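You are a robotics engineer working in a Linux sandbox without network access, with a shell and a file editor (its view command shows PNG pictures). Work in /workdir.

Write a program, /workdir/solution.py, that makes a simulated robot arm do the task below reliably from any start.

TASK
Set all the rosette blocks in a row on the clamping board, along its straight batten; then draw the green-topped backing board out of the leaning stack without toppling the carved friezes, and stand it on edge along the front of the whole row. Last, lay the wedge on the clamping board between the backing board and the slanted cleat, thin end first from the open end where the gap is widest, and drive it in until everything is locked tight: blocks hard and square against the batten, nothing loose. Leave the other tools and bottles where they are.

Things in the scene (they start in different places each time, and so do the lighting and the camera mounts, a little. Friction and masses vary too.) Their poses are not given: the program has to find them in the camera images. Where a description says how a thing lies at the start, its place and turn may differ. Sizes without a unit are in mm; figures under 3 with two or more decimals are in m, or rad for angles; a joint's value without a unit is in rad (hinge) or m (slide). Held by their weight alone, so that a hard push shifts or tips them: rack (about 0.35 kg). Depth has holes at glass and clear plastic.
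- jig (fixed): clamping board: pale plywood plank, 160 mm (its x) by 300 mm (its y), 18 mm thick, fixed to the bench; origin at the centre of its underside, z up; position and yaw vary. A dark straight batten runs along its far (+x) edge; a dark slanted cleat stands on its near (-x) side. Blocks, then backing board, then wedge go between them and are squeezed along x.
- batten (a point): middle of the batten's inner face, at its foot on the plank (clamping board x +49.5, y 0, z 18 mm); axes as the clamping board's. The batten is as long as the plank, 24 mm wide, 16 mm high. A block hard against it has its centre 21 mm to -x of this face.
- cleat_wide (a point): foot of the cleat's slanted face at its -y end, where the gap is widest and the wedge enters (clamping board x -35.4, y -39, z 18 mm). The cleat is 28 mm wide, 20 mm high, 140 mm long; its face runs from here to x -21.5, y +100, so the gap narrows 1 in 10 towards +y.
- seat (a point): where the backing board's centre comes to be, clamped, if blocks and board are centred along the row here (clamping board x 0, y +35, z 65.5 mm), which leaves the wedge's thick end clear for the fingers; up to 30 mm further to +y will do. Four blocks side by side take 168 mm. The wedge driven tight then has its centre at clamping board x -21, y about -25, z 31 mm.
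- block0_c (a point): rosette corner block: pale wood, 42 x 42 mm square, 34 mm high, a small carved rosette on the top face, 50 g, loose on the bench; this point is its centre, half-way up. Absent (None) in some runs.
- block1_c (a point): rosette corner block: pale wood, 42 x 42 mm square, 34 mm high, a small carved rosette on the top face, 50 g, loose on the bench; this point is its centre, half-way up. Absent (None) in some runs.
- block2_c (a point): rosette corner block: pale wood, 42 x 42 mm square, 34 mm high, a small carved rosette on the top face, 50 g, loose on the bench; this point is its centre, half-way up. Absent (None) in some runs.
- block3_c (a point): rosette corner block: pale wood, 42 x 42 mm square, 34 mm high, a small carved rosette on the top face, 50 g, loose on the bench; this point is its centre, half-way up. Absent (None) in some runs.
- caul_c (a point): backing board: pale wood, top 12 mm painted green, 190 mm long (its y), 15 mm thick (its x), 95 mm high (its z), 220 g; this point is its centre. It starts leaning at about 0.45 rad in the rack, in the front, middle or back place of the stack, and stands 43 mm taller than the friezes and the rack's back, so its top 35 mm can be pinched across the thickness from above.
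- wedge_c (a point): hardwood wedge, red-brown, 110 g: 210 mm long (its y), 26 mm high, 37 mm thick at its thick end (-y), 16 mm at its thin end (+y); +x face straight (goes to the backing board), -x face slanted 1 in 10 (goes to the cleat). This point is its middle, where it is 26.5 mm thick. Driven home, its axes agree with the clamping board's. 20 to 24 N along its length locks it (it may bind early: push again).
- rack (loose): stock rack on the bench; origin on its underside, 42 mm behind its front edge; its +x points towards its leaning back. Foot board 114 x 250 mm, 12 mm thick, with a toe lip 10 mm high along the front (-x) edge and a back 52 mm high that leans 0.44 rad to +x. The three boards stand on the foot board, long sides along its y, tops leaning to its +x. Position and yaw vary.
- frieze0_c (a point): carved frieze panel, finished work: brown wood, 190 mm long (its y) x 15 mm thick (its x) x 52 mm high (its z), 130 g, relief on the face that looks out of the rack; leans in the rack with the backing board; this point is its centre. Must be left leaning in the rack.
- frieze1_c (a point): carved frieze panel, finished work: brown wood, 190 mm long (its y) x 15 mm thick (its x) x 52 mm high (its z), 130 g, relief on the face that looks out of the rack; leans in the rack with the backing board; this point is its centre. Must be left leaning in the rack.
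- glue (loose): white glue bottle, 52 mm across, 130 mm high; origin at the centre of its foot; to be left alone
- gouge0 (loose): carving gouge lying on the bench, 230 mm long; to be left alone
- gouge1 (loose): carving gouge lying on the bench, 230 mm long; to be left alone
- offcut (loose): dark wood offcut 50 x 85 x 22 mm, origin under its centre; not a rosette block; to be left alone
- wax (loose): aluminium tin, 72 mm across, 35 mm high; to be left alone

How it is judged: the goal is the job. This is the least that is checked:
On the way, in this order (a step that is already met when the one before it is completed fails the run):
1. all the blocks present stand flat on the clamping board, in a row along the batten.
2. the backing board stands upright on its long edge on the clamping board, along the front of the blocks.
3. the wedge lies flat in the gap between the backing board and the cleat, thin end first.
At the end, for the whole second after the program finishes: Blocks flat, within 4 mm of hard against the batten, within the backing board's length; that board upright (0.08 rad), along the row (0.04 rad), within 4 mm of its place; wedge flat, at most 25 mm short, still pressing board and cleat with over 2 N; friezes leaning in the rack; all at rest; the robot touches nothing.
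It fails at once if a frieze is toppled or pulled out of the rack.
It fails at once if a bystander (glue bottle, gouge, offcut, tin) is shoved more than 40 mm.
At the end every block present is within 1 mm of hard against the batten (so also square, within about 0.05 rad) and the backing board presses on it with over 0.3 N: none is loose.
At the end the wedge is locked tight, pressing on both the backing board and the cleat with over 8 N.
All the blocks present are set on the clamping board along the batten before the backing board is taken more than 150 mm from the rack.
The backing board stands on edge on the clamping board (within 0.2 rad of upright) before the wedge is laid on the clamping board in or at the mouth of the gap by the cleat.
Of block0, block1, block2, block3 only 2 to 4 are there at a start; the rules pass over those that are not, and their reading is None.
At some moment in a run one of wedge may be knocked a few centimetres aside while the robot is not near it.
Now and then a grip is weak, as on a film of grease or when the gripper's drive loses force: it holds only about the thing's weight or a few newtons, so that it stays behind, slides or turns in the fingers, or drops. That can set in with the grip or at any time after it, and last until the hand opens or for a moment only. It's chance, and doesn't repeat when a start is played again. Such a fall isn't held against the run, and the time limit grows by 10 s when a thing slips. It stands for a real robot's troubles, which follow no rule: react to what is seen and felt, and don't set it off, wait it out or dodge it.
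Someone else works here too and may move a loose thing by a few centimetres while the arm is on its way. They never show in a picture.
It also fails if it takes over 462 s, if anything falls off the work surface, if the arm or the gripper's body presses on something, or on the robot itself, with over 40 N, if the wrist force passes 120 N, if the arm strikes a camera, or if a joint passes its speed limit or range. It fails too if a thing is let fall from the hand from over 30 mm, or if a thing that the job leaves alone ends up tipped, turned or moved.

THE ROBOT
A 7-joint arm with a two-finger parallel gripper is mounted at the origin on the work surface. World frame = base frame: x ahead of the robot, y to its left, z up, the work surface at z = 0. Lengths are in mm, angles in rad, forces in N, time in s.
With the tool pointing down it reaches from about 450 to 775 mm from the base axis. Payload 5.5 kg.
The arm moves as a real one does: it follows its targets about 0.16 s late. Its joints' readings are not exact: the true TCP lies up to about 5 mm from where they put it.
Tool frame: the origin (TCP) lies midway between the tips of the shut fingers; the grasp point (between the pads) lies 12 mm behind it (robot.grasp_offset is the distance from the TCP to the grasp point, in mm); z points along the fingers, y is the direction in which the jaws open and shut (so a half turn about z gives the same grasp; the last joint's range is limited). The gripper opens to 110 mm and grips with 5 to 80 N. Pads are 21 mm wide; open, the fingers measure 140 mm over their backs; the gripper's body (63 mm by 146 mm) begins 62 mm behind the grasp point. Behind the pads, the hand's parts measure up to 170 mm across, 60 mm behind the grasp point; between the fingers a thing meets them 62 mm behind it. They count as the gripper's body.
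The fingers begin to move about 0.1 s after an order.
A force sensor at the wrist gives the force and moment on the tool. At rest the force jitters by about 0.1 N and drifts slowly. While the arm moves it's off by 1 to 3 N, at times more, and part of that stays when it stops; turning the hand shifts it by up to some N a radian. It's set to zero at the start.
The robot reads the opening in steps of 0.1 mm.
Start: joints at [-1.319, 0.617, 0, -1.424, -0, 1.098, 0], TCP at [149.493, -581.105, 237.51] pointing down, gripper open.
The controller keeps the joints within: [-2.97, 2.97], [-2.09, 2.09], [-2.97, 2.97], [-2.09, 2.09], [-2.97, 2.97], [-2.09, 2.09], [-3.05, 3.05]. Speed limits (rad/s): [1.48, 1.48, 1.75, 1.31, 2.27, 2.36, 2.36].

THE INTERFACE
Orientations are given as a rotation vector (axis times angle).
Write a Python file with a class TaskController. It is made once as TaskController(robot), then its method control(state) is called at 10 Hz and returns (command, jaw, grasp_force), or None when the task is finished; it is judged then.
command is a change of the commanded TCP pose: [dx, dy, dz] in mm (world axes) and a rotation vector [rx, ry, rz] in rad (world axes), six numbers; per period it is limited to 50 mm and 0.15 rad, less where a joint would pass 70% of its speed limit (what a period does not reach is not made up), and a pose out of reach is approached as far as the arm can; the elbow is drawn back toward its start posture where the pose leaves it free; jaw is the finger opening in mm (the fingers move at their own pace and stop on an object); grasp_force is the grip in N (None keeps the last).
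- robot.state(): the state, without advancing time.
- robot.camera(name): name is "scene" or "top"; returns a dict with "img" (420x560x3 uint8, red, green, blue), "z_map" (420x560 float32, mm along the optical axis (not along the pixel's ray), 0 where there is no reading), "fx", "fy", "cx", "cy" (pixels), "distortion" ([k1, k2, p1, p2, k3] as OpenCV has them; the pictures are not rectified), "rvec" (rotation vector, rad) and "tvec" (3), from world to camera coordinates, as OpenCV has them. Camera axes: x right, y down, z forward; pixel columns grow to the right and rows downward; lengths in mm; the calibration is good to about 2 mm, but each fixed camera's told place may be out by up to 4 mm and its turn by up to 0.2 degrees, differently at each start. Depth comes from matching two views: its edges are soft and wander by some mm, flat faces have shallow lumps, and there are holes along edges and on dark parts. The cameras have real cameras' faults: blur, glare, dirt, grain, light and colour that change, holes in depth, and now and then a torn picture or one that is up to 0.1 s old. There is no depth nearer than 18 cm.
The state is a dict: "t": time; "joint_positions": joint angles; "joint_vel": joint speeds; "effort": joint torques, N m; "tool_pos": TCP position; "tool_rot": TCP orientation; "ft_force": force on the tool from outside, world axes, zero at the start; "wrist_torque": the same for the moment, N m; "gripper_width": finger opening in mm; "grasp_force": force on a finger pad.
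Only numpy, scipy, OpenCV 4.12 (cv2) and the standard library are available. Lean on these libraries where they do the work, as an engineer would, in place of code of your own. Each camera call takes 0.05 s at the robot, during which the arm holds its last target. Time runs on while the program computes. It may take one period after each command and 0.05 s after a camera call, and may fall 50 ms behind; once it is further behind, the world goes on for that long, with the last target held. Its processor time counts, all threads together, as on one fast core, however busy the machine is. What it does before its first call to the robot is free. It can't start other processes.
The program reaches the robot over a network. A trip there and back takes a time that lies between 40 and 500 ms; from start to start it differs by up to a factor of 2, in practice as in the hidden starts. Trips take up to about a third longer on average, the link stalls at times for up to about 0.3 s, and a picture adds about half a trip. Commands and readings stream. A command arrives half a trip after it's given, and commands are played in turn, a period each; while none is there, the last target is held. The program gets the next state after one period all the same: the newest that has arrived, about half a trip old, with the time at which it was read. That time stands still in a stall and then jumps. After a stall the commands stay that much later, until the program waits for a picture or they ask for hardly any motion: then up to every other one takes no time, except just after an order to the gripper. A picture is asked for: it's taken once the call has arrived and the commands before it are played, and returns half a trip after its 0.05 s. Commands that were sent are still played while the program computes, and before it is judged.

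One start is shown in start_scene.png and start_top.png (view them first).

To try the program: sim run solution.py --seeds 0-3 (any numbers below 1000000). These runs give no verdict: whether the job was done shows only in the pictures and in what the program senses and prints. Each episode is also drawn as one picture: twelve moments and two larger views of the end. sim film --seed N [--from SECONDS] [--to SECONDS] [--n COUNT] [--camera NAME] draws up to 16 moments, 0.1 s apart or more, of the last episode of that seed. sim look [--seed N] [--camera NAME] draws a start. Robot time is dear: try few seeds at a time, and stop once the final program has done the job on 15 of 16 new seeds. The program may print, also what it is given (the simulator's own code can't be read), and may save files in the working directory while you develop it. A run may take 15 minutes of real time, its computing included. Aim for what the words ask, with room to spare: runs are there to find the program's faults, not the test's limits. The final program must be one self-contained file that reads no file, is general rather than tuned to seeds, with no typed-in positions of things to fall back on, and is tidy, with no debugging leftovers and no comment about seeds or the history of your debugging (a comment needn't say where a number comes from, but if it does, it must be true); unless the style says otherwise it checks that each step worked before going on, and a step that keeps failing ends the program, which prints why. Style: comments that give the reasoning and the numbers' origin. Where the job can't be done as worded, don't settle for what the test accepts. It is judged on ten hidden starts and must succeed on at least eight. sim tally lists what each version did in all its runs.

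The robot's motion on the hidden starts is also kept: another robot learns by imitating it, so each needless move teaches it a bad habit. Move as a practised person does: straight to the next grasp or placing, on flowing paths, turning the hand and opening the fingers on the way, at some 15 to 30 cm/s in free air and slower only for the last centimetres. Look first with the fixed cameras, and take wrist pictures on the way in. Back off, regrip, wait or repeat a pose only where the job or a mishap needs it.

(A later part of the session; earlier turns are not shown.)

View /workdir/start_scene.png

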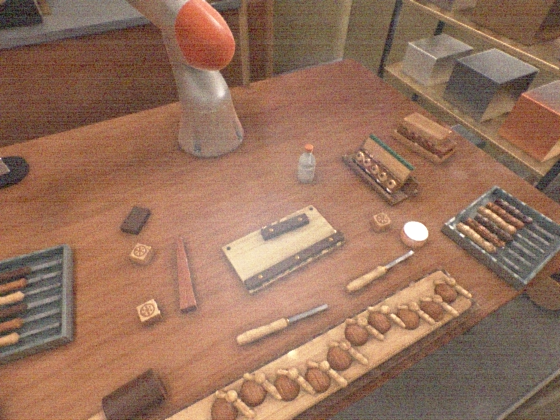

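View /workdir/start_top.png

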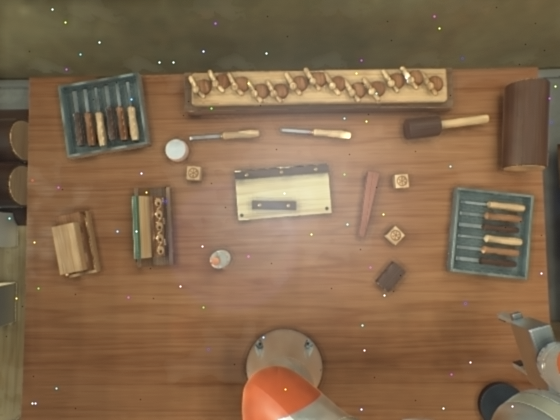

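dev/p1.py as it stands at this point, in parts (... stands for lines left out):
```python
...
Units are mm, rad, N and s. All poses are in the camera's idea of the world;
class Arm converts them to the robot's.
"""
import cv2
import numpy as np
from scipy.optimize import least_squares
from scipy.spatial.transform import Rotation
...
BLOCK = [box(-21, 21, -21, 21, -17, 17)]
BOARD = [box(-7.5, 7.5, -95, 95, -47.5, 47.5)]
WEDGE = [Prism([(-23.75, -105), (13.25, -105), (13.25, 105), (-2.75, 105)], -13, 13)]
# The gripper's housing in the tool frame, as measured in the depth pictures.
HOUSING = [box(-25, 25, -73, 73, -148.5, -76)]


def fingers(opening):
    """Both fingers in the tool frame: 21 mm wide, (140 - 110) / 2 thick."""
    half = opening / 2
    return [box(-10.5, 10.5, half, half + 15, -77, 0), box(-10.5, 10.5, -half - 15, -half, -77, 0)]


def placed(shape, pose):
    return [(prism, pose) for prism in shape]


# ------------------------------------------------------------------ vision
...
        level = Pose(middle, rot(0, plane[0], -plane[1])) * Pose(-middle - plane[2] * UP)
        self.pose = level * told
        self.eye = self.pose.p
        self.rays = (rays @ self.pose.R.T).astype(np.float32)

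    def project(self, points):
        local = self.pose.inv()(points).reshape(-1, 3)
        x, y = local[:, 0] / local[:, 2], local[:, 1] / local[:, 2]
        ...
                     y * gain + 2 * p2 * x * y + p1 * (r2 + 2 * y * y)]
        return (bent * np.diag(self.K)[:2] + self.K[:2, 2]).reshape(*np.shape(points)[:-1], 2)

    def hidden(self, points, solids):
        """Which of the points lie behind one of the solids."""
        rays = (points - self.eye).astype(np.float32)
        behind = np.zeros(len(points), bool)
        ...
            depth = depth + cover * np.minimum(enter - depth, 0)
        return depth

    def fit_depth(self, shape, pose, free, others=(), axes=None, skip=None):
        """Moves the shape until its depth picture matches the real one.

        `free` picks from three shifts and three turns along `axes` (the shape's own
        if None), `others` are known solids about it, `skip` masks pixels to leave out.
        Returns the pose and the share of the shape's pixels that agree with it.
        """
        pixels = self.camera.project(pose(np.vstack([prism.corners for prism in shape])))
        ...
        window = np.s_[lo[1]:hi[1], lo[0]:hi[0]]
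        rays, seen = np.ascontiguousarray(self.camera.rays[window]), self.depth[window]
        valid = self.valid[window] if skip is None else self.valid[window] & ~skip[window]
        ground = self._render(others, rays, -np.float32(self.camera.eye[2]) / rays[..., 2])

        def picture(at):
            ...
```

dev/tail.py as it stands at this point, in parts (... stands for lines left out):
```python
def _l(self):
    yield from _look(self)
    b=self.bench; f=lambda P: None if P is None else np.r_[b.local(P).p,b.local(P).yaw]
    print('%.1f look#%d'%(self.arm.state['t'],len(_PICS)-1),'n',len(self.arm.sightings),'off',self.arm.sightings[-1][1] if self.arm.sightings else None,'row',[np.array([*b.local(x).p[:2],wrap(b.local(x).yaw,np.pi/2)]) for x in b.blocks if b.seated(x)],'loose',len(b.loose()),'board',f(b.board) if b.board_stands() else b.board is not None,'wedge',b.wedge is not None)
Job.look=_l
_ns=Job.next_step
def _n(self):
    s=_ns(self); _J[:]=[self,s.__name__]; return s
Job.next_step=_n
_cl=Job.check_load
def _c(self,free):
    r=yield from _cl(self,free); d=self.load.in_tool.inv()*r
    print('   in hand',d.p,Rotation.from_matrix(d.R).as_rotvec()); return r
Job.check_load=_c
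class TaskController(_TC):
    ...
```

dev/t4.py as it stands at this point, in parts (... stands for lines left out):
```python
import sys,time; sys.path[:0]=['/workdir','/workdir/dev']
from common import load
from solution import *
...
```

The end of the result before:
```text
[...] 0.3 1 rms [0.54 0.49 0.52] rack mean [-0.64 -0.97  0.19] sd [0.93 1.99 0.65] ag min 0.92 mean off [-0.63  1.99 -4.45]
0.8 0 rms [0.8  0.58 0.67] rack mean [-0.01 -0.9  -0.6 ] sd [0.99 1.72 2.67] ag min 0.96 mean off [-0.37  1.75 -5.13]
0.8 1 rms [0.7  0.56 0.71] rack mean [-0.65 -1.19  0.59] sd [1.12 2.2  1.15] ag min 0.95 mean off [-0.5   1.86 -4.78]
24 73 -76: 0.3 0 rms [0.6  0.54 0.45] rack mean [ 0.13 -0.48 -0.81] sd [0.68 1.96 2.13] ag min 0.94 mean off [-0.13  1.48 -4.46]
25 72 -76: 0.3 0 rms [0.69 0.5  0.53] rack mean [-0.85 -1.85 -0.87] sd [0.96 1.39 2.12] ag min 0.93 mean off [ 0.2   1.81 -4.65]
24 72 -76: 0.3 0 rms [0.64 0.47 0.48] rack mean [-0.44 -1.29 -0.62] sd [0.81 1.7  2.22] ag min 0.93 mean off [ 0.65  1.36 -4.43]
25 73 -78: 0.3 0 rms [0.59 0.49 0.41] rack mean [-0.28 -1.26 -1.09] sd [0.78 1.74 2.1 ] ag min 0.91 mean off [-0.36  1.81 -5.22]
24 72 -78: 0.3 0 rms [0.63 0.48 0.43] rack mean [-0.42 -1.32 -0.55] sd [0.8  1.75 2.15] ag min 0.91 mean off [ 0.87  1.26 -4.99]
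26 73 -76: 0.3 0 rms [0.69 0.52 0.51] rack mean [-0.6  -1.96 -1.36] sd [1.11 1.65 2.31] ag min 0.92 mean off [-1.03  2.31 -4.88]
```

```bash
cd /workdir; python3 - <<'E'
import re
s=open('dev/p1.py').read()
s=s.replace("-148.5, -76)]","-147, -74.5)]").replace("box(-10.5, 10.5, half, half + 15, -77, 0), box(-10.5, 10.5, -half - 15, -half, -77, 0)","box(-10.5, 10.5, y, y + 15, -74.5, 0) for y in (half, -half - 15)")
s=s.replace("# The gripper's housing in the tool frame, as measured in the depth pictures.\n","# The gripper's housing and, roughly, the wrist: in the tool frame, as measured in depth pictures.\n")
s=s.replace("-147, -74.5)]\n","""-147, -74.5)]
WRIST = [Prism([(r * np.cos(a), r * np.sin(a)) for a in np.arange(8) * np.pi / 4], z0, z1)
         for r, z0, z1 in ((50, -185, -148), (72, -225, -185), (95, -370, -225))]
""")
s=s.replace('''def placed(shape, pose):
    return [(prism, pose) for prism in shape]
''','''def hand(opening):
    return fingers(opening) + HOUSING + WRIST


def placed(shape, pose):
    """A shape at a pose, as a list of solids."""
    return [(prism, pose) for prism in shape]


def outline_points(solids):
    """Points every 5 mm along the solids' edges."""
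    points = [pose(np.linspace(prism.corners[a], prism.corners[b],
                               int(np.linalg.norm(prism.corners[a] - prism.corners[b]) / 5) + 2))
              for prism, pose in solids for a, b, _, _ in prism.edges]
    return np.vstack(points)
''')
s=s.replace("""        self.rays = (rays @ self.pose.R.T).astype(np.float32)
""","""        self.rays = (rays @ self.pose.R.T).astype(np.float32)
        self.bench_depth = -np.float32(self.eye[2]) / self.rays[..., 2]
""")
s=s.replace("axes=None, skip=None):","axes=None, skip=None, backdrop=None):")
s=s.replace("""`skip` masks pixels to leave out.
""","""`skip` masks pixels to leave out,
        and `backdrop` is the depth behind it all (the bare bench if None).
""")
s=s.replace("ground = self._render(others, rays, -np.float32(self.camera.eye[2]) / rays[..., 2])","ground = self._render(others, rays, (self.camera.bench_depth if backdrop is None else backdrop)[window])")
s=s.replace('''    def fit_depth(''','''    def expected(self, solids, backdrop):
        """The depth picture that these solids would make in front of the backdrop."""
        depth = backdrop.copy()
        for solid in solids:
            mask = self.cover([solid], 2)
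            depth[mask] = self._render([solid], self.camera.rays[mask], depth[mask])
        return cv2.GaussianBlur(depth, (0, 0), self.DEPTH_BLUR)

    def fit_depth(''')
s=s.replace('''    def hidden(self, points, solids):
        """Which of the points lie behind one of the solids."""''','''    def hidden(self, points, solids):
        """Which of the points lie behind one of the solids."""''')
open('dev/p1.py','w').write(s)

s=open('dev/p2.py').read()
a=s.index('def posture('); b=s.index('def timed_path')
s=s[:a]+'''def posture(w):
    """Joints 1, 2, 4, 5, 6 and 7 with the elbow up, and the shoulder-to-wrist distance, for rows of coordinates."""
    tool = Rotation.from_euler("ZYX", w[:, 3:] + [0, 0, np.pi])
    wrist = w[:, :3] - WRIST_TO_TCP * tool.apply(UP) - SHOULDER * UP
    span = np.linalg.norm(wrist, axis=1)
    q1 = np.arctan2(wrist[:, 1], wrist[:, 0])
    q4 = np.arccos(np.clip((span ** 2 - UPPER_ARM ** 2 - FOREARM ** 2) / (2 * UPPER_ARM * FOREARM), -1, 1))
    q2 = np.arccos(wrist[:, 2] / span) - np.arcsin(FOREARM * np.sin(q4) / span)
    forearm = Rotation.from_euler("ZY", np.c_[q1, q2 + q4])
    return np.c_[q1, q2, q4, (forearm.inv() * tool).as_euler("ZYZ")], span


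def reachable(*poses):
    """Keeps clear of the ends of joint 4 (wrist 412 to 820 mm from the shoulder), of joints 6
    and 7, and of a straight wrist."""
    joints, span = posture(np.array([coordinates(pose) for pose in poses]))
    q5, q6, q7 = np.abs(joints[:, 3:]).T
    return bool(np.all((span > 428) & (span < 795) & (q5 < 1.3) & (q6 > 0.35) & (q6 < 1.95) & (q7 < 2.7)))


'''+s[b:]
s=s.replace("np.abs(np.diff(posture(points / scale)[0], axis=0))","np.abs(wrap(np.diff(posture(points / scale)[0], axis=0)))").replace("np.array([1.48, 1.48, 1.31, 2.36])","JOINT_SPEEDS")
s=s.replace("WRIST_TO_TCP = 360.0, 420.0, 400.0, 284.0\n","WRIST_TO_TCP = 360.0, 420.0, 400.0, 284.0\nJOINT_SPEEDS = np.array([1.48, 1.48, 1.31, 2.27, 2.36, 2.36])  # limits of joints 1, 2 and 4 to 7\n")
a=s.index('# ----------------------------------------------------------- what')
s=s[:a]+'''# ----------------------------------------------------------- what is where

LEAN = 0.46         # of the board in the rack
BOARD_TOP = 100.5   # the middle of its top face there: the 12 mm foot + 95 cos + 7.5 sin of the lean
BLOCK_X = BATTEN_X - 21
SEAT_Y = 36.0       # the middle of the row; the wedge and the cleat bear on y = -39 to 80
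PITCH = 45.0        # four blocks with 3 mm between them take 177 of the board's 190 mm
WEDGE_X, WEDGE_HOME = -20.75, -25.0  # its middle when tight
AGREES = 0.86       # true fits agree in over 0.9 of their pixels, false ones in under 0.8


class Bench:
    """The poses of the things, kept up to date from pictures. None means not found, or in the hand."""

    def __init__(self, view):
        self.view, self.arm_mask = view, np.zeros(view.depth.shape, bool)
        self.backdrop = view.camera.bench_depth  # the depth picture without the arm and the known things
        self.clutter = np.zeros((0, 3))          # what stands on the bench in that picture
        self.blocks, self.block_count = [], 0
        self.board = self.wedge = self.jig = None
        for x, y, yaw in view.search(JIG[0].outline, PLANK_TOP, np.arange(-1.5, 1.55, 0.15), 8, 0.3)[:3]:
            pose, _ = view.fit_depth(JIG, Pose((x, y, 0), rot(yaw)), FLAT)
            pose, agreement = view.fit_flat(JIG, pose)
            if agreement > AGREES:
                self.jig = pose
                break

    def solids(self, without=None):
        things = [(JIG, self.jig), (BOARD, self.board), (WEDGE, self.wedge)] + [(BLOCK, b) for b in self.blocks]
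        return [solid for shape, pose in things if pose is not None and pose is not without
                for solid in placed(shape, pose)]

    def obstacles(self, without=None):
        return np.vstack([self.clutter, outline_points(self.solids(without))])

    def local(self, pose):
        return self.jig.inv() * pose

    def on_jig(self, x, y, z, yaw=0.0):
        return self.jig * Pose((x, y, z), rot(yaw))

    def over_plank(self, p, margin=0.0):
        return JIG[0].distance(self.jig.inv()([p[0], p[1], PLANK_TOP / 2])) < margin

    # ---- how far the job has got

    def slots(self):
        return SEAT_Y + PITCH * (np.arange(self.block_count) - (self.block_count - 1) / 2)

    def seated(self, block):
        """Whether a block stands in a slot of the row, near enough for the wedge to do the rest."""
        at = self.local(block)
        return (at.R[2, 2] > 0.99 and abs(at.p[2] - PLANK_TOP - 17) < 4 and abs(at.p[0] - BLOCK_X) < 4.5
                and abs(wrap(at.yaw, np.pi / 2)) < 0.18 and np.abs(self.slots() - at.p[1]).min() < 8)

    def row(self):
        return np.sort([self.local(b).p[1] for b in self.blocks if self.seated(b)])

    def loose(self):
        return [b for b in self.blocks if not self.seated(b)]

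    def board_stands(self):
        at = self.board and self.local(self.board)
        return bool(at and at.R[2, 2] > 0.995 and -6.5 < at.p[0] < 4 and abs(at.p[1] - SEAT_Y) < 15
                    and abs(wrap(at.yaw, np.pi)) < 0.07)

    def wedge_short(self):
        """How far short of home the wedge is if it lies in the gap, else None."""
        at = self.wedge and self.local(self.wedge)
        if at and at.R[2, 2] > 0.995 and abs(at.yaw) < 0.13 and abs(at.p[0] - WEDGE_X + 3) < 9 and -100 < at.p[1] < 10:
            return WEDGE_HOME - at.p[1]
        return None

    # ---- taking in a picture

    def update(self, view, arm_solids, held):
        """Finds the things in a new picture, except for one of the shape `held`."""
        self.view = view
        # Whatever stands higher than the glue bottle is the arm, except a board on its end.
        tall = (view.height > (200 if self.board and abs(self.board.R[2, 1]) > 0.5 else 145)).astype(np.uint8)
        tall = cv2.dilate(cv2.erode(tall, np.ones((3, 3), np.uint8)), np.ones((7, 7), np.uint8))
        self.arm_mask = view.cover(arm_solids, 2) | (tall > 0)
        if held is not BOARD:
            self._update_board()
        if held is not WEDGE:
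            self._update_wedge()
        self._update_blocks(held is BLOCK)
        if self.block_count >= 2 and self.missing(held):
            self._find_fallen(self.missing(held))
        self.block_count = max(self.block_count, len(self.blocks) + (held is BLOCK))
        if not self.missing(held):
            self._note_clutter()

    def missing(self, held):
        """The shape of a thing that is neither seen nor held, if there is one."""
        if len(self.blocks) + (held is BLOCK) < max(self.block_count, 2):
            return BLOCK
        if self.board is None and held is not BOARD:
            return BOARD
        return WEDGE if self.wedge is None and held is not WEDGE else None

    def _note_clutter(self):
        view, camera = self.view, self.view.camera
        bare = view.valid & ~self.arm_mask & ~view.cover(self.solids(), 3)
        self.backdrop = np.where(bare, view.depth, self.backdrop)
        # Points on a blurred step in depth hang in mid air.
        firm = cv2.morphologyEx(self.backdrop, cv2.MORPH_GRADIENT, np.ones((3, 3), np.uint8)) < 25
        points = camera.eye + camera.rays[firm] * self.backdrop[firm][:, None]
        radius = np.linalg.norm(points[:, :2], axis=1)
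        self.clutter = points[(points[:, 2] > 9) & (radius > 250) & (radius < 900)]

    def _covered(self, shape, pose):
        """The share of a thing that the arm hides."""
        mask = self.view.cover(placed(shape, pose), 0)
        return self.arm_mask[mask].mean() if mask.any() else 1.0

    def _refit(self, shape, pose):
        """The pose of a thing that lies about where it did, else None. One out of sight keeps its pose."""
        if self._covered(shape, pose) > (0.3 if shape is BLOCK else 0.55):
            return pose
        view, others = self.view, self.solids(pose)
        if np.abs(pose.R[2]).max() < 0.999:
            found, agreement = view.fit_depth(shape, pose, range(6), others, skip=self.arm_mask)
        elif shape is BOARD or pose.R[2, 2] < 0.999:
            found, agreement = view.fit_depth(shape, pose, FLAT, others, np.eye(3), self.arm_mask)
        else:
            found, agreement = view.fit_flat(shape, pose, others, self.arm_mask)
        return found if agreement > AGREES and np.linalg.norm(found.p - pose.p) < 8 else None

    def _update_blocks(self, holding):
        """Refits the known blocks, then searches the bench and, if one is lost, the plank."""
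        self.blocks = [b for b in [self._refit(BLOCK, b) for b in self.blocks] if b is not None]
        for floor, least, wanted in ((0.0, 0.85, 4), (0.0, 0.6, self.block_count), (PLANK_TOP, 0.45, self.block_count)):
            if len(self.blocks) + holding >= wanted:
                continue
            for x, y, yaw in self.view.search(BLOCK[0].outline, floor + 34, np.arange(6) * np.pi / 12, 4, least):
                guess = Pose((x, y, floor + 17), rot(yaw))
                if (len(self.blocks) + holding >= wanted or self.over_plank(guess.p) != (floor > 0)
                        or any(np.linalg.norm(b.p - guess.p) < 30 for b in self.blocks)):
                    continue
                pose, agreement = self.view.fit_flat(BLOCK, guess, self.solids(), self.arm_mask)
                if agreement > AGREES and self._covered(BLOCK, pose) < 0.15:
                    self.blocks.append(pose)

    def _update_wedge(self):
        """Searches with the wedge's mean outline, then tries the thin end both ways."""
        self.wedge = self.wedge and self._refit(WEDGE, self.wedge)
        if self.wedge:
            return
        strip = box(-13, 13, -105, 105, 0, 1).outline
        for x, y, yaw in self.view.search(strip, 26, np.arange(24) * np.pi / 24, 5, 0.4)[:3]:
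            fits = []
            for turn in (0, np.pi):
                pose = Pose((x, y, 13), rot(yaw + turn + 0.05))
                for _ in range(2):
                    pose, agreement = self.view.fit_depth(WEDGE, pose, FLAT, self.solids(), skip=self.arm_mask)
                fits.append((agreement, pose))
            agreement, pose = max(fits, key=lambda fit: fit[0])
            if agreement > 0.93 and self._covered(WEDGE, pose) < 0.4:
                self.wedge = self.view.fit_edges(WEDGE, pose, FLAT, self.solids())
                return

    def _fit_leaning(self, pose):
        """Fits the part of the leaning board that stands clear of the friezes."""
        stack = self.view.cover(placed([box(-45, 8, -125, 125, -60, 2)], pose), 1)
        return self.view.fit_depth(BOARD, pose, FLAT, axes=np.eye(3), skip=stack | self.arm_mask)

    def _greenness(self, pose):
        """Green over red at the board's top, against the same lower down: that holds in any light."""
        side = np.sign(pose.inv()(self.view.camera.eye)[0]) * 7.5
        paint, wood = (self.view.tint(pose([(side, y, z) for y in range(-80, 81, 8)])) + 1 for z in (43, 22))
        return paint[1] / paint[0] * wood[0] / wood[1]

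    def _update_board(self):
        known = self.board
        if known and abs(np.arccos(np.clip(known.R[2, 2], -1, 1)) - LEAN) < 1e-3:
            if self._covered(BOARD, known) < 0.4:
                pose, agreement = self._fit_leaning(known)
                self.board = pose if agreement > AGREES and np.linalg.norm(pose.p - known.p) < 8 else None
        elif known:
            self.board = self._refit(BOARD, known)
        if self.board:
            return
        strip = box(-9, 9, -95, 95, 0, 1).outline
        for x, y, yaw in self.view.search(strip, BOARD_TOP - 2.5, np.arange(24) * np.pi / 24, 5, 0.45)[:3]:
            fits = [self._fit_leaning(Pose((x, y, BOARD_TOP), rot(yaw + turn, LEAN)) * Pose((0, 0, -47.5)))
                    for turn in (0, np.pi)]
            pose, agreement = self._fit_leaning(max(fits, key=lambda fit: fit[1])[0])
            if agreement > AGREES and self._greenness(pose) > 1.08 and not self.over_plank(pose.p):
                self.board = pose
                return

    # ---- a thing that has fallen, and may lie any way

    def _find_fallen(self, shape):
        """Fits the shape, with all six freedoms, to whatever is new in the picture."""
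        view, others = self.view, self.solids()
        before = view.expected(others, self.backdrop)
        new = (view.valid & ~self.arm_mask & (view.depth < before - 10) & (view.height > 5)).astype(np.uint8)
        _, labels, stats, _ = cv2.connectedComponentsWithStats(cv2.morphologyEx(new, cv2.MORPH_OPEN, np.ones((3, 3))))
        areas = stats[:, cv2.CC_STAT_AREA]
        for label in [k for k in np.argsort(-areas) if k and areas[k] > 60][:3]:
            blob = labels == label
            about = (cv2.dilate(blob.astype(np.uint8), np.ones((15, 15))) > 0) & view.valid & ~self.arm_mask
            fits = []
            for pose in self._guesses(shape, view.cloud[blob].astype(float)):
                for free in ((0, 1, 2), range(6), range(6)):
                    pose, agreement = view.fit_depth(shape, pose, free, others, skip=self.arm_mask, backdrop=self.backdrop)
                miss = (view.expected(others + placed(shape, pose), self.backdrop) - view.depth) / (2 + 0.12 * view.step)
                if agreement > AGREES and self._covered(shape, pose) < 0.3:
                    fits.append((np.log1p(miss[about] ** 2).mean(), pose))
            if fits:
                pose = self._settled(shape, min(fits, key=lambda fit: fit[0])[1])
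                flipped = pose * Pose(R=rot(0, np.pi))
                if shape is BLOCK:
                    self.blocks.append(pose if self._rosette_on_top(pose) else flipped)
                elif shape is BOARD:
                    self.board = max(pose, flipped, key=self._greenness)
                else:
                    self.wedge = pose
                return

    def _guesses(self, shape, points):
        """Starting poses for a shape that is seen as these points."""
        middle = points.mean(0)
        if shape is BLOCK:
            middle = np.r_[middle[:2], np.percentile(points[:, 2], 85) - 19]
            return [Pose(middle, rot(yaw) @ lying) for yaw in np.arange(3) * np.pi / 6
                    for lying in (np.eye(3), rot(0, np.pi / 2), rot(0, 0, np.pi / 2))]
        along, _, normal = np.linalg.svd(points - middle, full_matrices=False)[2]
        if shape is BOARD:
            normal = normal * np.sign(normal @ (self.view.camera.eye - middle))
            return [Pose(middle - 7.5 * normal, np.c_[normal, along, np.cross(normal, along)])]
        guesses = []
        for y in (along, -along):  # placed by the thick end, as the thin one may be behind the board
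            x = np.cross(y, UP) / np.linalg.norm(np.cross(y, UP))
            shift = np.percentile((points - middle) @ y, 1) + 105
            guesses.append(Pose(middle + shift * y - 9 * UP, np.c_[x, y, np.cross(x, y)]))
        return guesses

    def _settled(self, shape, pose):
        """Takes the fit's noise out of a thing that lies on a face on the bench or the plank."""
        axis = np.abs(pose.R[2]).argmax()
        upward = pose.R[:, axis] * np.sign(pose.R[2, axis])
        level = Pose(pose.p, Rotation.align_vectors(UP, upward)[0].as_matrix() @ pose.R)
        gap = level(shape[0].corners)[:, 2].min() - PLANK_TOP * self.over_plank(pose.p)
        tilt_noise = 4 / np.linalg.norm(shape[0].corners[0]) if shape is BLOCK else 0.08
        return level.moved(-gap * UP) if abs(gap) < 3.5 and upward[2] > np.cos(tilt_noise) else pose

    def _rosette_on_top(self, block):
        """Whether the rosette is on the block's +z face: it darkens the middle of the face it is on."""
        if abs(block.R[2, 2]) > 0.7:
            return block.R[2, 2] > 0
        side = np.sign(block.inv()(self.view.camera.eye)[2])
        middle = [(x, y, 17 * side) for x in range(-10, 11, 4) for y in range(-10, 11, 4)]
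        corners = [(x, y, 17 * side) for x in (-16, 16) for y in (-16, 16)]
        carved = self.view.tint(block(middle))[1] < 0.94 * self.view.tint(block(corners))[1]
        return carved == (side > 0)
'''
open('dev/p2.py','w').write(s)
E
cat > dev/p3.py <<'E'


# ----------------------------------------------------------------- the job

BLOCK_TIPS = 21.0   # fingertips above a block's foot: 5 mm over the batten, 13 mm on the block
BOARD_PINCH = 22.0  # of the 35 mm that stand clear of the friezes
WEDGE_TIPS = 6.0    # fingertips above the wedge's underside
WEDGE_LAID = 60.0   # it is let go this far short of home, where the gap leaves it 3 mm a side
LIGHT, FIRM = 12.0, 45.0  # grips: for blocks and for setting down; for carrying board and wedge
LOCK = 32.0         # the push on the wedge; 20 to 24 N locks it
TRIES = 4           # a step that has failed this often ends the program

DOWN = rot(0, 0, np.pi)
Grasp = namedtuple("Grasp", "tool width cost")     # tool: its pose in the thing's frame
Load = namedtuple("Load", "shape in_tool width")   # in_tool: the thing's pose in the tool frame

BLOCK_GRASPS = [Grasp(Pose((0, 0, BLOCK_TIPS - 17), rot(k * np.pi / 2) @ DOWN), 42.0, 0.0) for k in range(4)]
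# The hand may lean along the board or the wedge where only that brings it within reach.
BOARD_GRASPS = [Grasp(Pose((0, 0, 47.5 - BOARD_PINCH), rot(turn, lean) @ DOWN), 15.0, 8 * abs(lean))
                for turn in (np.pi / 2, -np.pi / 2) for lean in (0, 0.1, -0.1, 0.2, -0.2, 0.4, -0.4, 0.8, -0.8)]
# The wedge cannot droop if held near its centre of mass (y = -14). The jaws lie square to
# its centre line, which runs at 1 in 20 to the straight face.
WEDGE_GRASPS = [Grasp(Pose((0.05 * y, y, WEDGE_TIPS - 13 + 10 * abs(lean)), rot(turn - 0.05, lean) @ DOWN),
                      27.0 - 0.1 * y, 8 * abs(lean) - y / 40)
                for y in (-22, -40, -60, -85) for turn in (np.pi / 2, -np.pi / 2) for lean in (0, -0.2, 0.2)]


def steep(tool):
    """Whether the tool points down to within about 50 degrees."""
    return tool.R[2, 2] < -0.64


class Job:
    """The steps of the job, each a generator that yields once per period."""

    def __init__(self, robot, arm):
        self.robot, self.arm = robot, arm
        self.camera = self.bench = self.load = None
        self.turning = self.done = False

    def run(self):
        """Does whichever step is due, until the job is done or one step has failed too often."""
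        if not self.survey():
            return
        failures, starts = Counter(), Counter()
        while not self.done:
            step = self.next_step()
            name = step.__name__.replace("_", " ")
            starts[name] += 1
            if failures[name] >= TRIES or starts[name] > 3 * TRIES:
                print(f"Giving up: the step '{name}' keeps failing.")
                return
            try:
                yield from step()
            except Mishap as mishap:
                failures[name] += 1
                print(f"{self.arm.state['t']:.1f} s, {name}: {mishap}")
                yield from self.recover()

    @property
    def held(self):
        return self.load and self.load.shape

    def next_step(self):
        bench = self.bench
        if self.load:
            if self.turning:
                return self.turn_over
            return self.set_block if self.held is BLOCK else self.stand_board if self.held is BOARD else self.lay_wedge
        if bench.missing(None):
            return self.look_for_things
        if not bench.board_stands():
            return self.take_block if bench.loose() else self.draw_board
        return self.take_wedge if bench.wedge_short() is None else self.drive_wedge

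    # ---- looking

    def survey(self):
        """Finds everything before the arm moves."""
        for _ in range(TRIES):
            shot = self.robot.camera("scene")
            self.camera = Camera(shot)
            self.bench = Bench(View(self.camera, shot))
            if self.bench.jig:
                self.bench.update(self.bench.view, placed(hand(self.arm.jaw), self.arm.pose), None)
                if not self.bench.missing(None):
                    return True
        print("Giving up: the clamping board, two blocks, the backing board and the wedge were not all seen.")
        return False

    def look(self):
        """Takes a picture with the arm at rest, and updates the hand's offset and the things."""
        arm = self.arm
        yield from arm.hold(3)  # the arm trails its target by 0.16 s
        for _ in range(2):      # a second picture if the first is torn
            view = View(self.camera, self.robot.camera("scene"))
            arm.state = self.robot.state()
            told = arm.measured()
            tool = told.moved(arm.offset(told.p))
            for _ in range(2):
                tool, agreement = view.fit_depth(HOUSING, tool, (0, 1, 2), skip=view.cover(placed(WRIST, tool), 0),
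                                                 backdrop=self.bench.backdrop)
            if agreement > 0.75 and np.linalg.norm(tool.p - told.p) < 18:
                arm.sightings.append((told.p, tool.p - told.p))
                break
        if np.linalg.norm(told.p - arm.target[:3]) > 4 and np.abs(arm.state["joint_vel"]).max() < 0.01:
            arm.target = arm.sent = coordinates(told)  # the controller cut a command short
        tool = told.moved(arm.offset(told.p))
        in_hand = placed(self.held, tool * self.load.in_tool) if self.load else []
        self.bench.update(view, placed(hand(arm.state["gripper_width"]), tool) + in_hand, self.held)

    def look_for_things(self):
        """Draws the hand up and back, out of the camera's way, and looks."""
        here = coordinates(self.arm.pose)
        bearing = np.arctan2(here[1], here[0])
        aside = bearing - 0.4 * np.sign(bearing)
        away = tool_pose(np.r_[450 * np.cos(aside), 450 * np.sin(aside), 250, here[3] + aside - bearing, 0, 0])
        yield from self.arm.move(*self.transit(away))
        yield from self.look()
        lost = self.bench.missing(None)
        if lost:
            raise Mishap(f"{'a block' if lost is BLOCK else 'the board' if lost is BOARD else 'the wedge'} cannot be found")

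    def recover(self):
        """After a mishap: keeps hold of a load that is still there, and sees how things lie now."""
        arm = self.arm
        yield from arm.hold(5)
        if self.load and arm.state["gripper_width"] < self.load.width - 8:
            self.load, self.turning = None, False
        if not self.load:
            arm.jaw = max(arm.jaw, arm.state["gripper_width"] + 12)
        yield from self.look()

    def load_as_seen(self, free):
        """Looks at the load; returns its pose in the tool frame as fitted along the `free` tool axes."""
        yield from self.look()
        load, tool, bench = self.load, self.arm.pose, self.bench
        opening = self.arm.state["gripper_width"]
        if opening < load.width - 8:
            raise Mishap("the load slipped out of the fingers")
        skip = bench.view.cover(placed(hand(opening), tool), 2)
        pads = Pose((0, 0, -8))
        for swing in (0, 0.15, -0.15, 0.3, -0.3, 0.5, -0.5, 0.7, -0.7):  # it may have turned between the pads
            pose = tool * pads * Pose(R=rot(0, swing)) * pads.inv() * load.in_tool
            for _ in range(2):
                pose, agreement = bench.view.fit_depth(load.shape, pose, free, bench.solids(), tool.R, skip, bench.backdrop)
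            if agreement > AGREES:
                return tool.inv() * pose
        raise Mishap("the load is not where it should be in the hand")

    # ---- planning

    def transit(self, goal, start=None):
        """Legs that rise, cross and come down on the goal, no higher than the things on the way need."""
        start = start or self.arm.pose
        bodies = [prism.corners for prism in hand(max(62, self.arm.jaw))]
        if self.load:
            bodies.append(self.load.in_tool(self.held[0].corners))
        obstacles = self.bench.obstacles()
        obstacles = obstacles[obstacles[:, 2] > 25]
        height = 0.0
        for w in np.linspace(coordinates(start), coordinates(goal), 14):
            near = obstacles[np.abs(obstacles[:, :2] - w[:2]).max(1) < 330]
            plan = ((near - w[:3]) @ rot(w[3]))[:, :2]
            for corners in bodies:
                # Margins of 22 mm to the sides and 16 mm below allow for the rounded corners of the path.
                corners = corners @ rot(0, w[4], np.pi + w[5]).T
                under = np.all((plan > corners[:, :2].min(0) - 22) & (plan < corners[:, :2].max(0) + 22), 1)
                height = max(height, near[under, 2].max(initial=25) + 16 - corners[:, 2].min())
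        legs = [(Pose(np.r_[end.p[:2], height], end.R), FAST, 80) for end in (start, goal) if height > end.p[2] + 5]
        return legs + [(goal, FAST, 20)]

    def viewpoint(self, grasp, opening, shape, pose, lift):
        """The pose nearest above the grasp from which the hand leaves the thing in the camera's sight."""
        points = outline_points(placed(shape, pose))[::3]
        points = np.vstack([points + margin for margin in 6 * np.r_[np.eye(3)[:2], -np.eye(3)[:2]]])
        shifts = [np.zeros(3)] + [r * rot(a)[:, 0] for r in (20, 40, 60) for a in np.arange(8) * np.pi / 4]
        options = sorted(((shift, lift + more) for shift in shifts for more in (0, 20, 40)),
                         key=lambda option: np.linalg.norm(option[0]) + option[1])
        solids, best = hand(opening), (np.inf, grasp * Pose((0, 0, -lift)))
        for shift, height in options:
            hover = (grasp * Pose((0, 0, -height))).moved(shift)
            hidden = self.camera.hidden(points, placed(solids, hover)).mean()
            if hidden < best[0] and reachable(hover):
                best = (hidden, hover)
                if hidden < (0.04 if shape is BLOCK else 0.12):  # a long thing need not be wholly seen
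                    break
        return best[1]

    def room(self, tool, opening, obstacles):
        """The least distance, up to 15 mm, between the obstacles and the hand on its way in to this pose."""
        tips = tool([(x, y, 0) for x in (-10.5, 10.5) for y in (-opening / 2 - 15, opening / 2 + 15)])
        if any(tip[2] < 1.5 + PLANK_TOP * self.bench.over_plank(tip) for tip in tips):
            return -15.0
        points = tool.inv()(obstacles)
        points = points[np.abs(points[:, :2]).max(1) < 110]
        room = 15.0
        # Fingers, body and wrist: half their extent in x, their span in |y|, and where they end in z.
        for x, y0, y1, z in ((10.5, opening / 2, opening / 2 + 15, 3), (32, -85, 85, -68), (85, -85, 85, -185)):
            near = np.abs(points[points[:, 2] < z, :2])
            apart = np.maximum(near[:, 0] - x, np.maximum(y0 - near[:, 1], near[:, 1] - y1))
            room = min(room, np.sort(np.r_[apart, 15, 15, 15])[2])  # the third nearest, as one may be a stray
        return room

    def across_row(self, places, tool_in_thing):
        """The tool's poses for those of a thing's places that leave the jaws across the row."""
        tools = [place * tool_in_thing for place in places]
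        return [tool for tool in tools if abs(self.bench.local(tool).R[0, 1]) > 0.7]

    def best_grasp(self, thing, grasps, places=None):
        """Picks a grasp by the room it has, then by least turning to it and on to one of the `places`.

        Returns the tool's pose, the opening, the width gripped and the room; None if none will do.
        """
        obstacles = self.bench.obstacles(without=thing)
        obstacles = obstacles[np.linalg.norm(obstacles - thing.p, axis=1) < 350]
        best = (np.inf, None)
        for grasp in sorted(grasps, key=lambda g: g.cost):
            tool = thing * grasp.tool
            if grasp.cost > best[0] or not steep(tool) or not reachable(tool, tool * Pose((0, 0, -70))):
                continue
            yaw = coordinates(tool)[3]
            ends = [end for end in self.across_row(places, grasp.tool) if reachable(end)] if places else [tool]
            turning = abs(yaw - self.arm.target[3]) + min((abs(coordinates(end)[3] - yaw) for end in ends), default=np.inf)
            for gap in (10, 7, 4):  # between each pad and the thing
                opening = min(grasp.width + 2 * gap, 110)
                room = min(self.room(tool, opening, obstacles), gap)
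                cost = grasp.cost + turning + 0.15 * (10 - room) + max(4 - room, 0)
                if cost < best[0] and room > -5:
                    best = (cost, (tool, opening, grasp.width, room))
        return best[1]

    def put_pose(self, places):
        """The tool pose that puts the load at one of the places with the least turn."""
        return min(self.across_row(places, self.load.in_tool.inv()),
                   key=lambda tool: 10 * (not reachable(tool)) + abs(coordinates(tool)[3] - self.arm.target[3]))

    def plan_pick(self, shape, thing, grasps, places):
        """A grasp that takes the thing to its place or, if it has fallen over, one that turns it up."""
        self.turning = shape is not WEDGE and not any(steep(thing * grasp.tool) for grasp in grasps)
        plan = (self.best_grasp(thing, self.turning_grasps(shape, thing)) if self.turning
                else self.best_grasp(thing, grasps, places))
        if plan is None:
            raise Mishap("there is no grasp within reach that has room for the hand")
        return plan

    def pick(self, shape, find, grasps, places, force):
        """Goes above a thing, looks at it once more in case it was moved, and grips it.

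        `find` gives the thing's latest pose, or None if another step has become due.
        Returns the pose at which it was gripped, or None.
        """
        arm, thing = self.arm, find()
        for lift in (52, 92, 132):
            grasp, opening, _, _ = self.plan_pick(shape, thing, grasps, places)
            yield from arm.move(*self.transit(self.viewpoint(grasp, opening, shape, thing, lift)), opening=opening)
            yield from self.look()
            before, thing = thing, None if self.bench.missing(None) else find()
            if thing is None:
                return None
            grasp, arm.jaw, width, _ = self.plan_pick(shape, thing, grasps, places)
            if thing is not before and np.linalg.norm((arm.pose.inv() * grasp).p[:2]) < 120:
                break
        else:
            raise Mishap("it cannot be seen with the hand above it")
        # The hand is in line with the grasp before the fingertips are level with the thing.
        depth = (arm.pose.inv() * grasp).p[2]
        yield from arm.move((grasp * Pose((0, 0, -max(46, depth - 30))), FAST, 25),
                            (grasp * Pose((0, 0, -12)), NEAR, 0), (grasp, 2 * SLOW, 0))
        yield from arm.work_fingers(0, FIRM if self.turning else force)
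        self.load = Load(shape, grasp.inv() * thing, width)
        return thing

    def let_go(self, opening):
        """Opens the fingers and notes where the load should now be; the next picture checks it."""
        yield from self.arm.work_fingers(opening)
        pose, bench = self.arm.pose * self.load.in_tool, self.bench
        pose = bench.settled(self.held, pose)
        if self.held is BLOCK:
            bench.blocks.append(pose)
        elif self.held is BOARD:
            bench.board = pose
        else:
            bench.wedge = pose
        self.load, self.turning = None, False

    # ---- the blocks

    def block_places(self, y):
        """Half a millimetre into the batten, which the light grip gives."""
        return [self.bench.on_jig(BLOCK_X + 0.5, y, PLANK_TOP + 17, k * np.pi / 2) for k in range(4)]

    def take_block(self):
        bench, places = self.bench, self.block_places(SEAT_Y)

        def in_the_way():
            return [b for b in bench.loose() if bench.over_plank(b.p, 20)]

        def effort(block):
            # Hemmed-in blocks wait for their neighbours to go; those on the rack's side come last.
            plan = self.best_grasp(block, BLOCK_GRASPS, places)
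            tight = plan is None or plan[3] < 4
            return np.linalg.norm(block.p - self.arm.pose.p) + 500 * tight + 1000 * (bench.local(block).p[1] > SEAT_Y)

        def find():
            return min(in_the_way() or bench.loose(), key=lambda b: np.linalg.norm(b.p - aim), default=None)

        aim = min(in_the_way() or bench.loose(), key=effort).p
        block = yield from self.pick(BLOCK, find, BLOCK_GRASPS, places, LIGHT)
        bench.blocks = [b for b in bench.blocks if b is not block]

    def next_slot(self):
        """Where along the batten the held block goes, and from which side it comes in.

        Slots are kept free at each end for the blocks still lying on that side,
        so that no block has to be carried over the row.
        """
        bench, row = self.bench, self.bench.row()
        free = [y for y in bench.slots() if np.all(np.abs(row - y) > PITCH / 2)]
        y = free[min(sum(bench.local(b).p[1] < SEAT_Y for b in bench.loose()), len(free) - 1)]
        below, above = row[row < y].max(initial=-1e3), row[row > y].min(initial=1e3)
        y = (max(y, below + 43.5) + min(y, above - 43.5)) / 2
        return y, int(y - below < 55) - int(above - y < 55)

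    def set_block(self):
        arm, width = self.arm, self.load.width
        y, side = self.next_slot()
        put = self.put_pose(self.block_places(y))

        def off(x, y, z):
            return put.moved(self.bench.jig.R @ [x, y, z])

        legs = self.transit(off(-5, 7 * side, 42))
        if not any(np.linalg.norm(place - put.p) < 130 for place, _ in arm.sightings):
            yield from arm.move(*legs, width=width)
            yield from self.look()  # the hand's offset has not been measured here yet
            legs = []
        # It comes down clear of the batten and of its neighbour, then slides in to both.
        yield from arm.move(*legs, (off(-4, 5 * side, 14), NEAR, 4), (off(-3, 3 * side, 3), 2 * SLOW, 3),
                            (put, SLOW, 0), width=width)
        yield from self.let_go(54)

    # ---- the backing board

    def board_places(self):
        row = self.bench.row()
        middle = (row[0] + row[-1]) / 2 if len(row) == self.bench.block_count else SEAT_Y
        return [self.bench.on_jig(0, middle, PLANK_TOP + 47.5, turn) for turn in (0, np.pi)]

    def draw_board(self):
        bench = self.bench

        def find():
            return None if bench.loose() or bench.board_stands() else bench.board

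        if (yield from self.pick(BOARD, find, BOARD_GRASPS, self.board_places(), FIRM)):
            bench.board = None

    def stand_board(self):
        arm, width = self.arm, self.load.width

        def off(x, z):
            return self.put_pose(self.board_places()).moved(self.bench.jig.R @ [x, 0, z])

        board, start, legs = arm.pose * self.load.in_tool, arm.pose, []
        if 0.7 < board.R[2, 2] < 0.97:
            # Out of the stack along its own plane, so that the friezes just settle back.
            # Then it is righted as it rises, which also brings the wrist back in.
            out = start.moved(66 * board.R[:, 2])
            start = Pose(out.p + 25 * UP, rot(board.yaw) @ self.load.in_tool.R.T)
            legs = [(out, 0.8 * NEAR, 8), (start, FAST, 30)]
        yield from arm.move(*legs, *self.transit(off(-7, 52), start), width=width)
        seen = yield from self.load_as_seen((0, 2, 4))
        if np.abs(seen(BOARD[0].corners) - self.load.in_tool(BOARD[0].corners)).max() > 6:  # more than this fit's noise
            self.load = self.load._replace(in_tool=seen)
        # Down the middle of the 14 mm between blocks and cleat, then up to the blocks.
        yield from arm.move((off(-7, 42), NEAR, 5), (off(-6, 14), NEAR, 4), (off(-3, 4), 2 * SLOW, 2),
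                            (off(0, 1.5), SLOW, 1), (off(0, 0), SLOW / 2, 0), width=width, grip=LIGHT)
        yield from self.let_go(36)

    # ---- the wedge

    def wedge_place(self, short, lift=0.0):
        """The wedge some way short of home, in the middle of the room that the 1 in 10 gap leaves it."""
        return self.bench.on_jig(WEDGE_X - 0.5 - 0.05 * short, WEDGE_HOME - short, PLANK_TOP + 13 + lift)

    def take_wedge(self):
        bench = self.bench

        def find():
            return bench.wedge if bench.board_stands() and bench.wedge_short() is None else None

        if (yield from self.pick(WEDGE, find, WEDGE_GRASPS, [self.wedge_place(WEDGE_LAID)], FIRM)):
            bench.wedge = None

    def lay_wedge(self):
        arm, width = self.arm, self.load.width

        def tool(short, lift):
            return self.wedge_place(short, lift) * self.load.in_tool.inv()

        # Its tapered sides let it swing a little in the flat pads, so it is looked at
        # before its tip goes behind the board.
        yield from arm.move(*self.transit(tool(172, 28)), width=width)
        self.load = self.load._replace(in_tool=(yield from self.load_as_seen((0, 1, 2, 4, 5))))
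        yield from arm.move((tool(150, 10), NEAR, 15), (tool(120, 5), NEAR, 10), (tool(WEDGE_LAID + 10, 3), 0.7 * NEAR, 3),
                            (tool(WEDGE_LAID, 1), SLOW, 0), width=width, grip=LIGHT)
        yield from self.let_go(60)

    def drive_wedge(self):
        """Pushes on the thick end with the shut fingers, which leaves the wedge free to find its line."""
        arm, bench = self.arm, self.bench
        ahead, short = bench.jig.R[:, 1], bench.wedge_short()
        end_x = bench.local(bench.wedge)([-5.25, -105, 0])[0]  # the middle of the thick end
        turn = np.copysign(np.pi / 2, bench.local(arm.pose).R[1, 0])

        def pusher(short, x=WEDGE_X - 5.75, lift=0.0):
            """The fingers' sides against the thick end when the wedge is `short` of home."""
            return bench.jig * Pose((x, WEDGE_HOME - short - 105 - 10.5, PLANK_TOP + WEDGE_TIPS + lift), rot(turn) @ DOWN)

        behind = pusher(short + 10, end_x)
        if arm.pose.p[2] < behind.p[2] + 15:  # just laid: the open fingers slide back off its end
            yield from arm.move((behind, 1.5 * NEAR, 0))
            yield from arm.work_fingers(0, FIRM)
        else:
            yield from arm.move(*self.transit(behind.moved(30 * UP)), (behind, NEAR, 0), opening=0)
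        try:
            yield from self.push_home(pusher)
        except Mishap:
            yield from arm.work_fingers(60)
            yield from arm.move((arm.pose.moved(-8 * ahead), 2 * SLOW, 4), (arm.pose.moved(90 * UP - 30 * ahead), FAST, 0))
            raise
        yield from arm.move((arm.pose.moved(-12 * ahead), 2 * SLOW, 6), (arm.pose.moved(90 * UP - 70 * ahead), FAST, 0))
        bench.wedge = bench.on_jig(WEDGE_X, bench.local(arm.pose).p[1] + 70 + 115.5, PLANK_TOP + 13)
        yield from self.look()
        short = bench.wedge_short()
        if bench.missing(None) or bench.loose() or not bench.board_stands() or short is None or short > 12:
            raise Mishap("the wedge went tight, but the clamp does not look right")
        print(f"{bench.block_count} blocks are clamped; the wedge is {short:.0f} mm short of its nominal place.")
        self.done = True

    def push_home(self, pusher):
        """Advances until the wedge pushes back with the locking force.

        The arm gives 1 mm to about 10 N and the force is felt up to a second late, so the
        pace drops as home comes near: at the last pace, 8 N felt is about 30 N pushed.
        """
        arm, ahead, home = self.arm, self.bench.jig.R[:, 1], pusher(0).p
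        free = arm.force

        def push():
            return (free - arm.force) @ ahead

        def short():
            return (home - arm.pose.p) @ ahead

        def advance(distance):
            if short() < -20:
                raise Mishap("the wedge met no resistance")
            # Sideways the fingers close in on the line that the thick end takes.
            aim = home - arm.pose.p + 20 * ahead
            arm.target = arm.target + np.r_[distance * aim / np.linalg.norm(aim), 0, 0, 0]

        start = short()
        while push() < 8:
            if start - short() > 25 and arm.state["gripper_width"] > 6:
                raise Mishap("the fingers shut on the wedge, not behind it")
            advance(PERIOD * np.interp(short(), (4, 7, 22, 45), (2.5, 7, 9, 30)))
            yield
        for _ in range(25):
            yield from arm.hold(10)
            # Where it binds early a harder push frees it.
            wanted = LOCK if short() < 6 else 1.6 * LOCK
            if push() > wanted - 4:
                return
            advance(min((wanted + 2 - push()) / 10, 3))
        raise Mishap("the wedge does not go tight")

    # ---- a block or the board that has fallen over

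    @staticmethod
    def turning_grasps(shape, thing):
        """Grasps on two upright faces with the hand leaning, for a quarter turn about the jaws' axis.

        A block is turned towards rosette up. The board, whose flat faces cannot be
        pinched while it lies on one, is stood on its end, where they can.
        """
        size, grasps = np.ptp(shape[0].corners, axis=0), []
        top = np.abs(thing.R[2]).argmax()
        up = np.eye(3)[top] * np.sign(thing.R[2, top])
        for axis in ((0, 1) if shape is BLOCK else (2,)):
            for jaws in (np.eye(3)[axis], -np.eye(3)[axis]) if axis != top else ():
                for next_up in (np.cross(jaws, up), np.cross(up, jaws)):
                    for lean in (0.78, 0.7, 0.86) if next_up[2] >= 0 else ():
                        z = -np.cos(lean) * up - np.sin(lean) * next_up
                        grasps.append(Grasp(Pose(max(11 - size[top] / 2, 0) * up, np.c_[np.cross(jaws, z), jaws, z]),
                                            size[axis], 5 * abs(lean - 0.78)))
        return grasps

    def turn_over(self):
        """Sets the load down on the nearest clear patch of bench, a quarter turn from how it lay."""
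        arm, load, obstacles = self.arm, self.load, self.bench.obstacles()
        thing, back = arm.pose * load.in_tool, -load.in_tool.R[2]
        # The hand leans between the face that is up and the one that is to be.
        back[np.abs(thing.R[2]).argmax()] = 0
        next_up = np.eye(3)[np.abs(back).argmax()] * np.sign(back[np.abs(back).argmax()])
        R = Rotation.align_vectors(UP, thing.R @ next_up)[0].as_matrix() @ thing.R
        height = -(load.shape[0].corners @ R.T)[:, 2].min()
        grasps, places = (BLOCK_GRASPS, self.block_places(SEAT_Y)) if self.held is BLOCK else (BOARD_GRASPS, self.board_places())
        spots = [np.r_[r * rot(a)[:2, 0], height] for r in (460, 520, 580, 640) for a in np.arange(-0.9, 0.95, 0.1)]
        spots = [p for p in spots if np.linalg.norm(obstacles[:, :2] - p[:2], axis=1).min() > 70]
        options = [Pose(p, rot(k * np.pi / 4) @ R) for p in spots for k in range(8)]

        def effort(place):
            w = coordinates(place * load.in_tool.inv())
            return np.linalg.norm(w[:2] - arm.target[:2]) + 100 * abs(w[3] - arm.target[3])

        for place in sorted(options, key=effort):
            tool = place * load.in_tool.inv()
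            if (reachable(tool, tool * Pose((0, 0, -50)), tool.moved(80 * UP)) and self.room(tool, 110, obstacles) > 5
                    and (place.R[2, 2] < 0.5 and self.held is BLOCK or self.best_grasp(place, grasps, places))):
                break
        else:
            raise Mishap("there is no clear patch to turn it up on")
        yield from arm.move(*self.transit(tool.moved(20 * UP)), width=load.width)
        yield from arm.move((tool.moved(4 * UP), 2 * SLOW, 0), (tool, SLOW / 2, 0), width=load.width, grip=1.5 * LIGHT)
        yield from self.let_go(min(load.width + 20, 110))
        yield from arm.move((tool * Pose((0, 0, -45)), NEAR, 0))


class TaskController:
    def __init__(self, robot):
        self.robot = robot
        self.arm = self.steps = None

    def control(self, state):
        if self.arm is None:
            self.arm = Arm(state)
            self.steps = Job(self.robot, self.arm).run()
        arm = self.arm
        arm.state = state
        try:
            next(self.steps)
        except StopIteration:
            return None
        before, after = tool_pose(arm.sent), tool_pose(arm.target)
        arm.sent = arm.target
        turn = Rotation.from_matrix(after.R @ before.R.T).as_rotvec()
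        return np.r_[after.p - before.p, turn], arm.jaw, arm.grip
E
python3 - <<'E'
s=open('/workdir/dev/p1.py').read()
s=s.replace("import cv2\n","from collections import Counter, namedtuple\n\nimport cv2\n",1)
open('/workdir/dev/p1.py','w').write(s)
s=open('/workdir/dev/p2.py').read()
s=s.replace("_settled","settled")
s=s.replace('''width=None, opening=None):
        """Follows legs of (pose, speed, blend radius), changing to `opening` once clear of the start.
''','''width=None, opening=None, grip=None):
        """Follows legs of (pose, speed, blend radius).

        The fingers go to `opening` once clear of the start, and ease to `grip` for the last second.''')
s=s.replace('''            self.target = point
            yield

    def _retrace''','''            if grip is not None and i >= len(path) - 10:
                self.grip = grip
            self.target = point
            yield

    def _retrace''')
open('/workdir/dev/p2.py','w').write(s)
s=open('/workdir/dev/tail.py').read()
s=s.replace("check_load","load_as_seen").replace("'wedge',b.wedge is not None)","'wedge',b.wedge_short() or b.wedge is not None)")
open('/workdir/dev/tail.py','w').write(s)
E
sh dev/mk.sh; python3 dev/t4.py | awk 'NR%4==1||NR%4==0'
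cat > dev/t6.py <<'E'
import sys,time; sys.path[:0]=['/workdir','/workdir/dev']
from common import load
from solution import *
np.set_printoptions(precision=2,suppress=True,linewidth=200)
st={'t':0,'tool_pos':np.array([149.5,-581.1,237.5]),'tool_rot':np.array([1.92415,2.48178,-.0015]),'gripper_width':110,'ft_force':np.zeros(3),'joint_vel':np.zeros(7)}
class R:
    def camera(s,n): return s.c
for k in range(12):
    r=R(); r.c=load(k)[1][1]; j=Job(r,Arm(st)); j.survey(); b=j.bench; V=b.view; o=[]
    for B in b.blocks:
        m=[(x, y, 17) for x in range(-10, 11, 4) for y in range(-10, 11, 4)]; c=[(x, y, 17) for x in (-16, 16) for y in (-16, 16)]
        o.append(V.tint(B(m))[1]/V.tint(B(c))[1])
    t0=time.process_time()
    pl=[j.best_grasp(b.board,BOARD_GRASPS,j.board_places()),j.best_grasp(b.wedge,WEDGE_GRASPS,[j.wedge_place(60)])]
    print(k,'ros',np.array(o),'green %.2f'%b._greenness(b.board),[p and (coordinates(p[0])[3:],round(p[1]),round(p[3])) for p in pl],[round(j.best_grasp(B,BLOCK_GRASPS,j.block_places(36))[3]) for B in b.blocks],round(time.process_time()-t0,2))
E
python3 dev/t6.py
```

```text
0 True 1 1.61 2 [527.65 -57.08   0.18] [491.16 334.99   1.6 ] [ 495.57 -356.48    2.15]
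   plan 0.19915930899999967
1 True 1 1.53 4 [556.44   3.27  -0.2 ] [478.32 429.44   1.6 ] [ 483.7  -263.58    1.61]
   plan 0.32719492600000066
2 True 1 1.61 4 [590.53 101.17  -0.16] [387.25 394.69   1.55] [ 555.88 -234.51    2.53]
   plan 0.2088159419999993
3 True 1 1.07 2 [612.73 -64.73  -0.08] [392.95 340.94   1.26] [ 513.4  -281.59    1.09]
   plan 0.1891103830000027
4 True 1 1.52 4 [510.53 101.86   0.04] [367.78 423.71   1.52] [ 362.46 -279.13    0.43]
   plan 0.29845948299999847
5 True 1 1.48 3 [500.83 120.93  -0.17] [422.42 499.58   1.54] [ 478.97 -211.09   -0.66]
   plan 0.27312742100000165
6 True 1 1.91 3 [555.75  62.89  -0.11] [449.49 415.19   1.64] [ 473.98 -254.5     1.73]
   plan 0.3016748240000027
7 True 1 1.61 4 [530.37 -32.75  -0.05] [453.14 491.81   1.57] [ 381.04 -264.7     1.56]
   plan 0.31877060199999363
8 True 1 1.56 2 [517.69 -30.75   0.11] [430.17 329.47   1.85] [ 395.09 -345.81    3.09]
   plan 0.2721076609999997
9 True 1 1.35 2 [584.37 -18.43   0.12] [370.   435.66   1.47] [ 434.88 -240.89    0.15]
   plan 0.1582736600000061
10 True 1 1.18 3 [580.02   3.53  -0.14] [465.27 401.76   1.65] [ 516.8  -253.03    1.5 ]
   plan 0.27414902200000313
11 True 1 1.17 4 [524.66 113.41  -0.19] [401.51 436.57   1.1 ] [ 480.76 -182.76   -2.92]
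   plan 0.3015807230000007
0 ros [0.83 0.77] green 1.66 [(array([3.17, 0.  , 0.46]), 35, 10), (array([ 3.67,  0.  , -0.  ]), 49, 10)] [10, 10] 0.29
1 ros [0.95 0.97 0.73 0.78] green 1.44 [(array([3.17, 0.  , 0.46]), 35, 10), (array([3.14, 0.  , 0.  ]), 49, 10)] [10, 10, 10, 10] 0.24
2 ros [0.8  0.79 0.91 0.78] green 1.56 [(array([3.12, 0.  , 0.46]), 35, 10), (array([0.91, 0.  , 0.  ]), 49, 10)] [10, 10, 6, 7] 0.28
3 ros [0.72 0.88] green 1.68 [(array([2.83, 0.  , 0.46]), 35, 10), (array([2.61, 0.  , 0.  ]), 49, 10)] [10, 10] 0.14
4 ros [0.89 0.84 0.75 0.86] green 1.52 [(array([3.1 , 0.  , 0.46]), 35, 10), (array([1.95, 0.  , 0.  ]), 43, 7)] [10, 10, 10, 10] 0.19
5 ros [0.89 0.77 0.88] green 1.50 [(array([3.11, 0.  , 0.46]), 35, 10), (array([0.86, 0.  , 0.  ]), 49, 10)] [10, 10, 10] 0.13
6 ros [0.79 0.78 0.83] green 1.42 [(array([3.21, 0.  , 0.46]), 35, 10), (array([ 3.25,  0.  , -0.  ]), 49, 10)] [10, 10, 10] 0.23
7 ros [0.8  0.86 0.8  0.89] green 1.55 [(array([3.19, 0.09, 0.46]), 35, 10), (array([3.08, 0.  , 0.  ]), 49, 10)] [10, 10, 10, 10] 0.21
8 ros [0.9  0.85] green 1.71 [(array([3.42, 0.  , 0.46]), 35, 10), (array([1.47, 0.  , 0.  ]), 49, 10)] [10, 10] 0.22
9 ros [0.89 0.88] green 1.44 [(array([3.04, 0.  , 0.46]), 35, 10), (array([1.68, 0.  , 0.  ]), 49, 10)] [10, 10] 0.12
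10 ros [0.84 0.9  0.89] green 1.58 [(array([3.22, 0.  , 0.46]), 35, 10), (array([3.02, 0.  , 0.  ]), 49, 10)] [9, 9, 10] 0.23
11 ros [0.74 0.86 0.89 0.79] green 1.54 [(array([2.67, 0.  , 0.46]), 35, 10), (array([1.74, 0.  , 0.  ]), 49, 10)] [10, 10, 10, 10] 0.24
```

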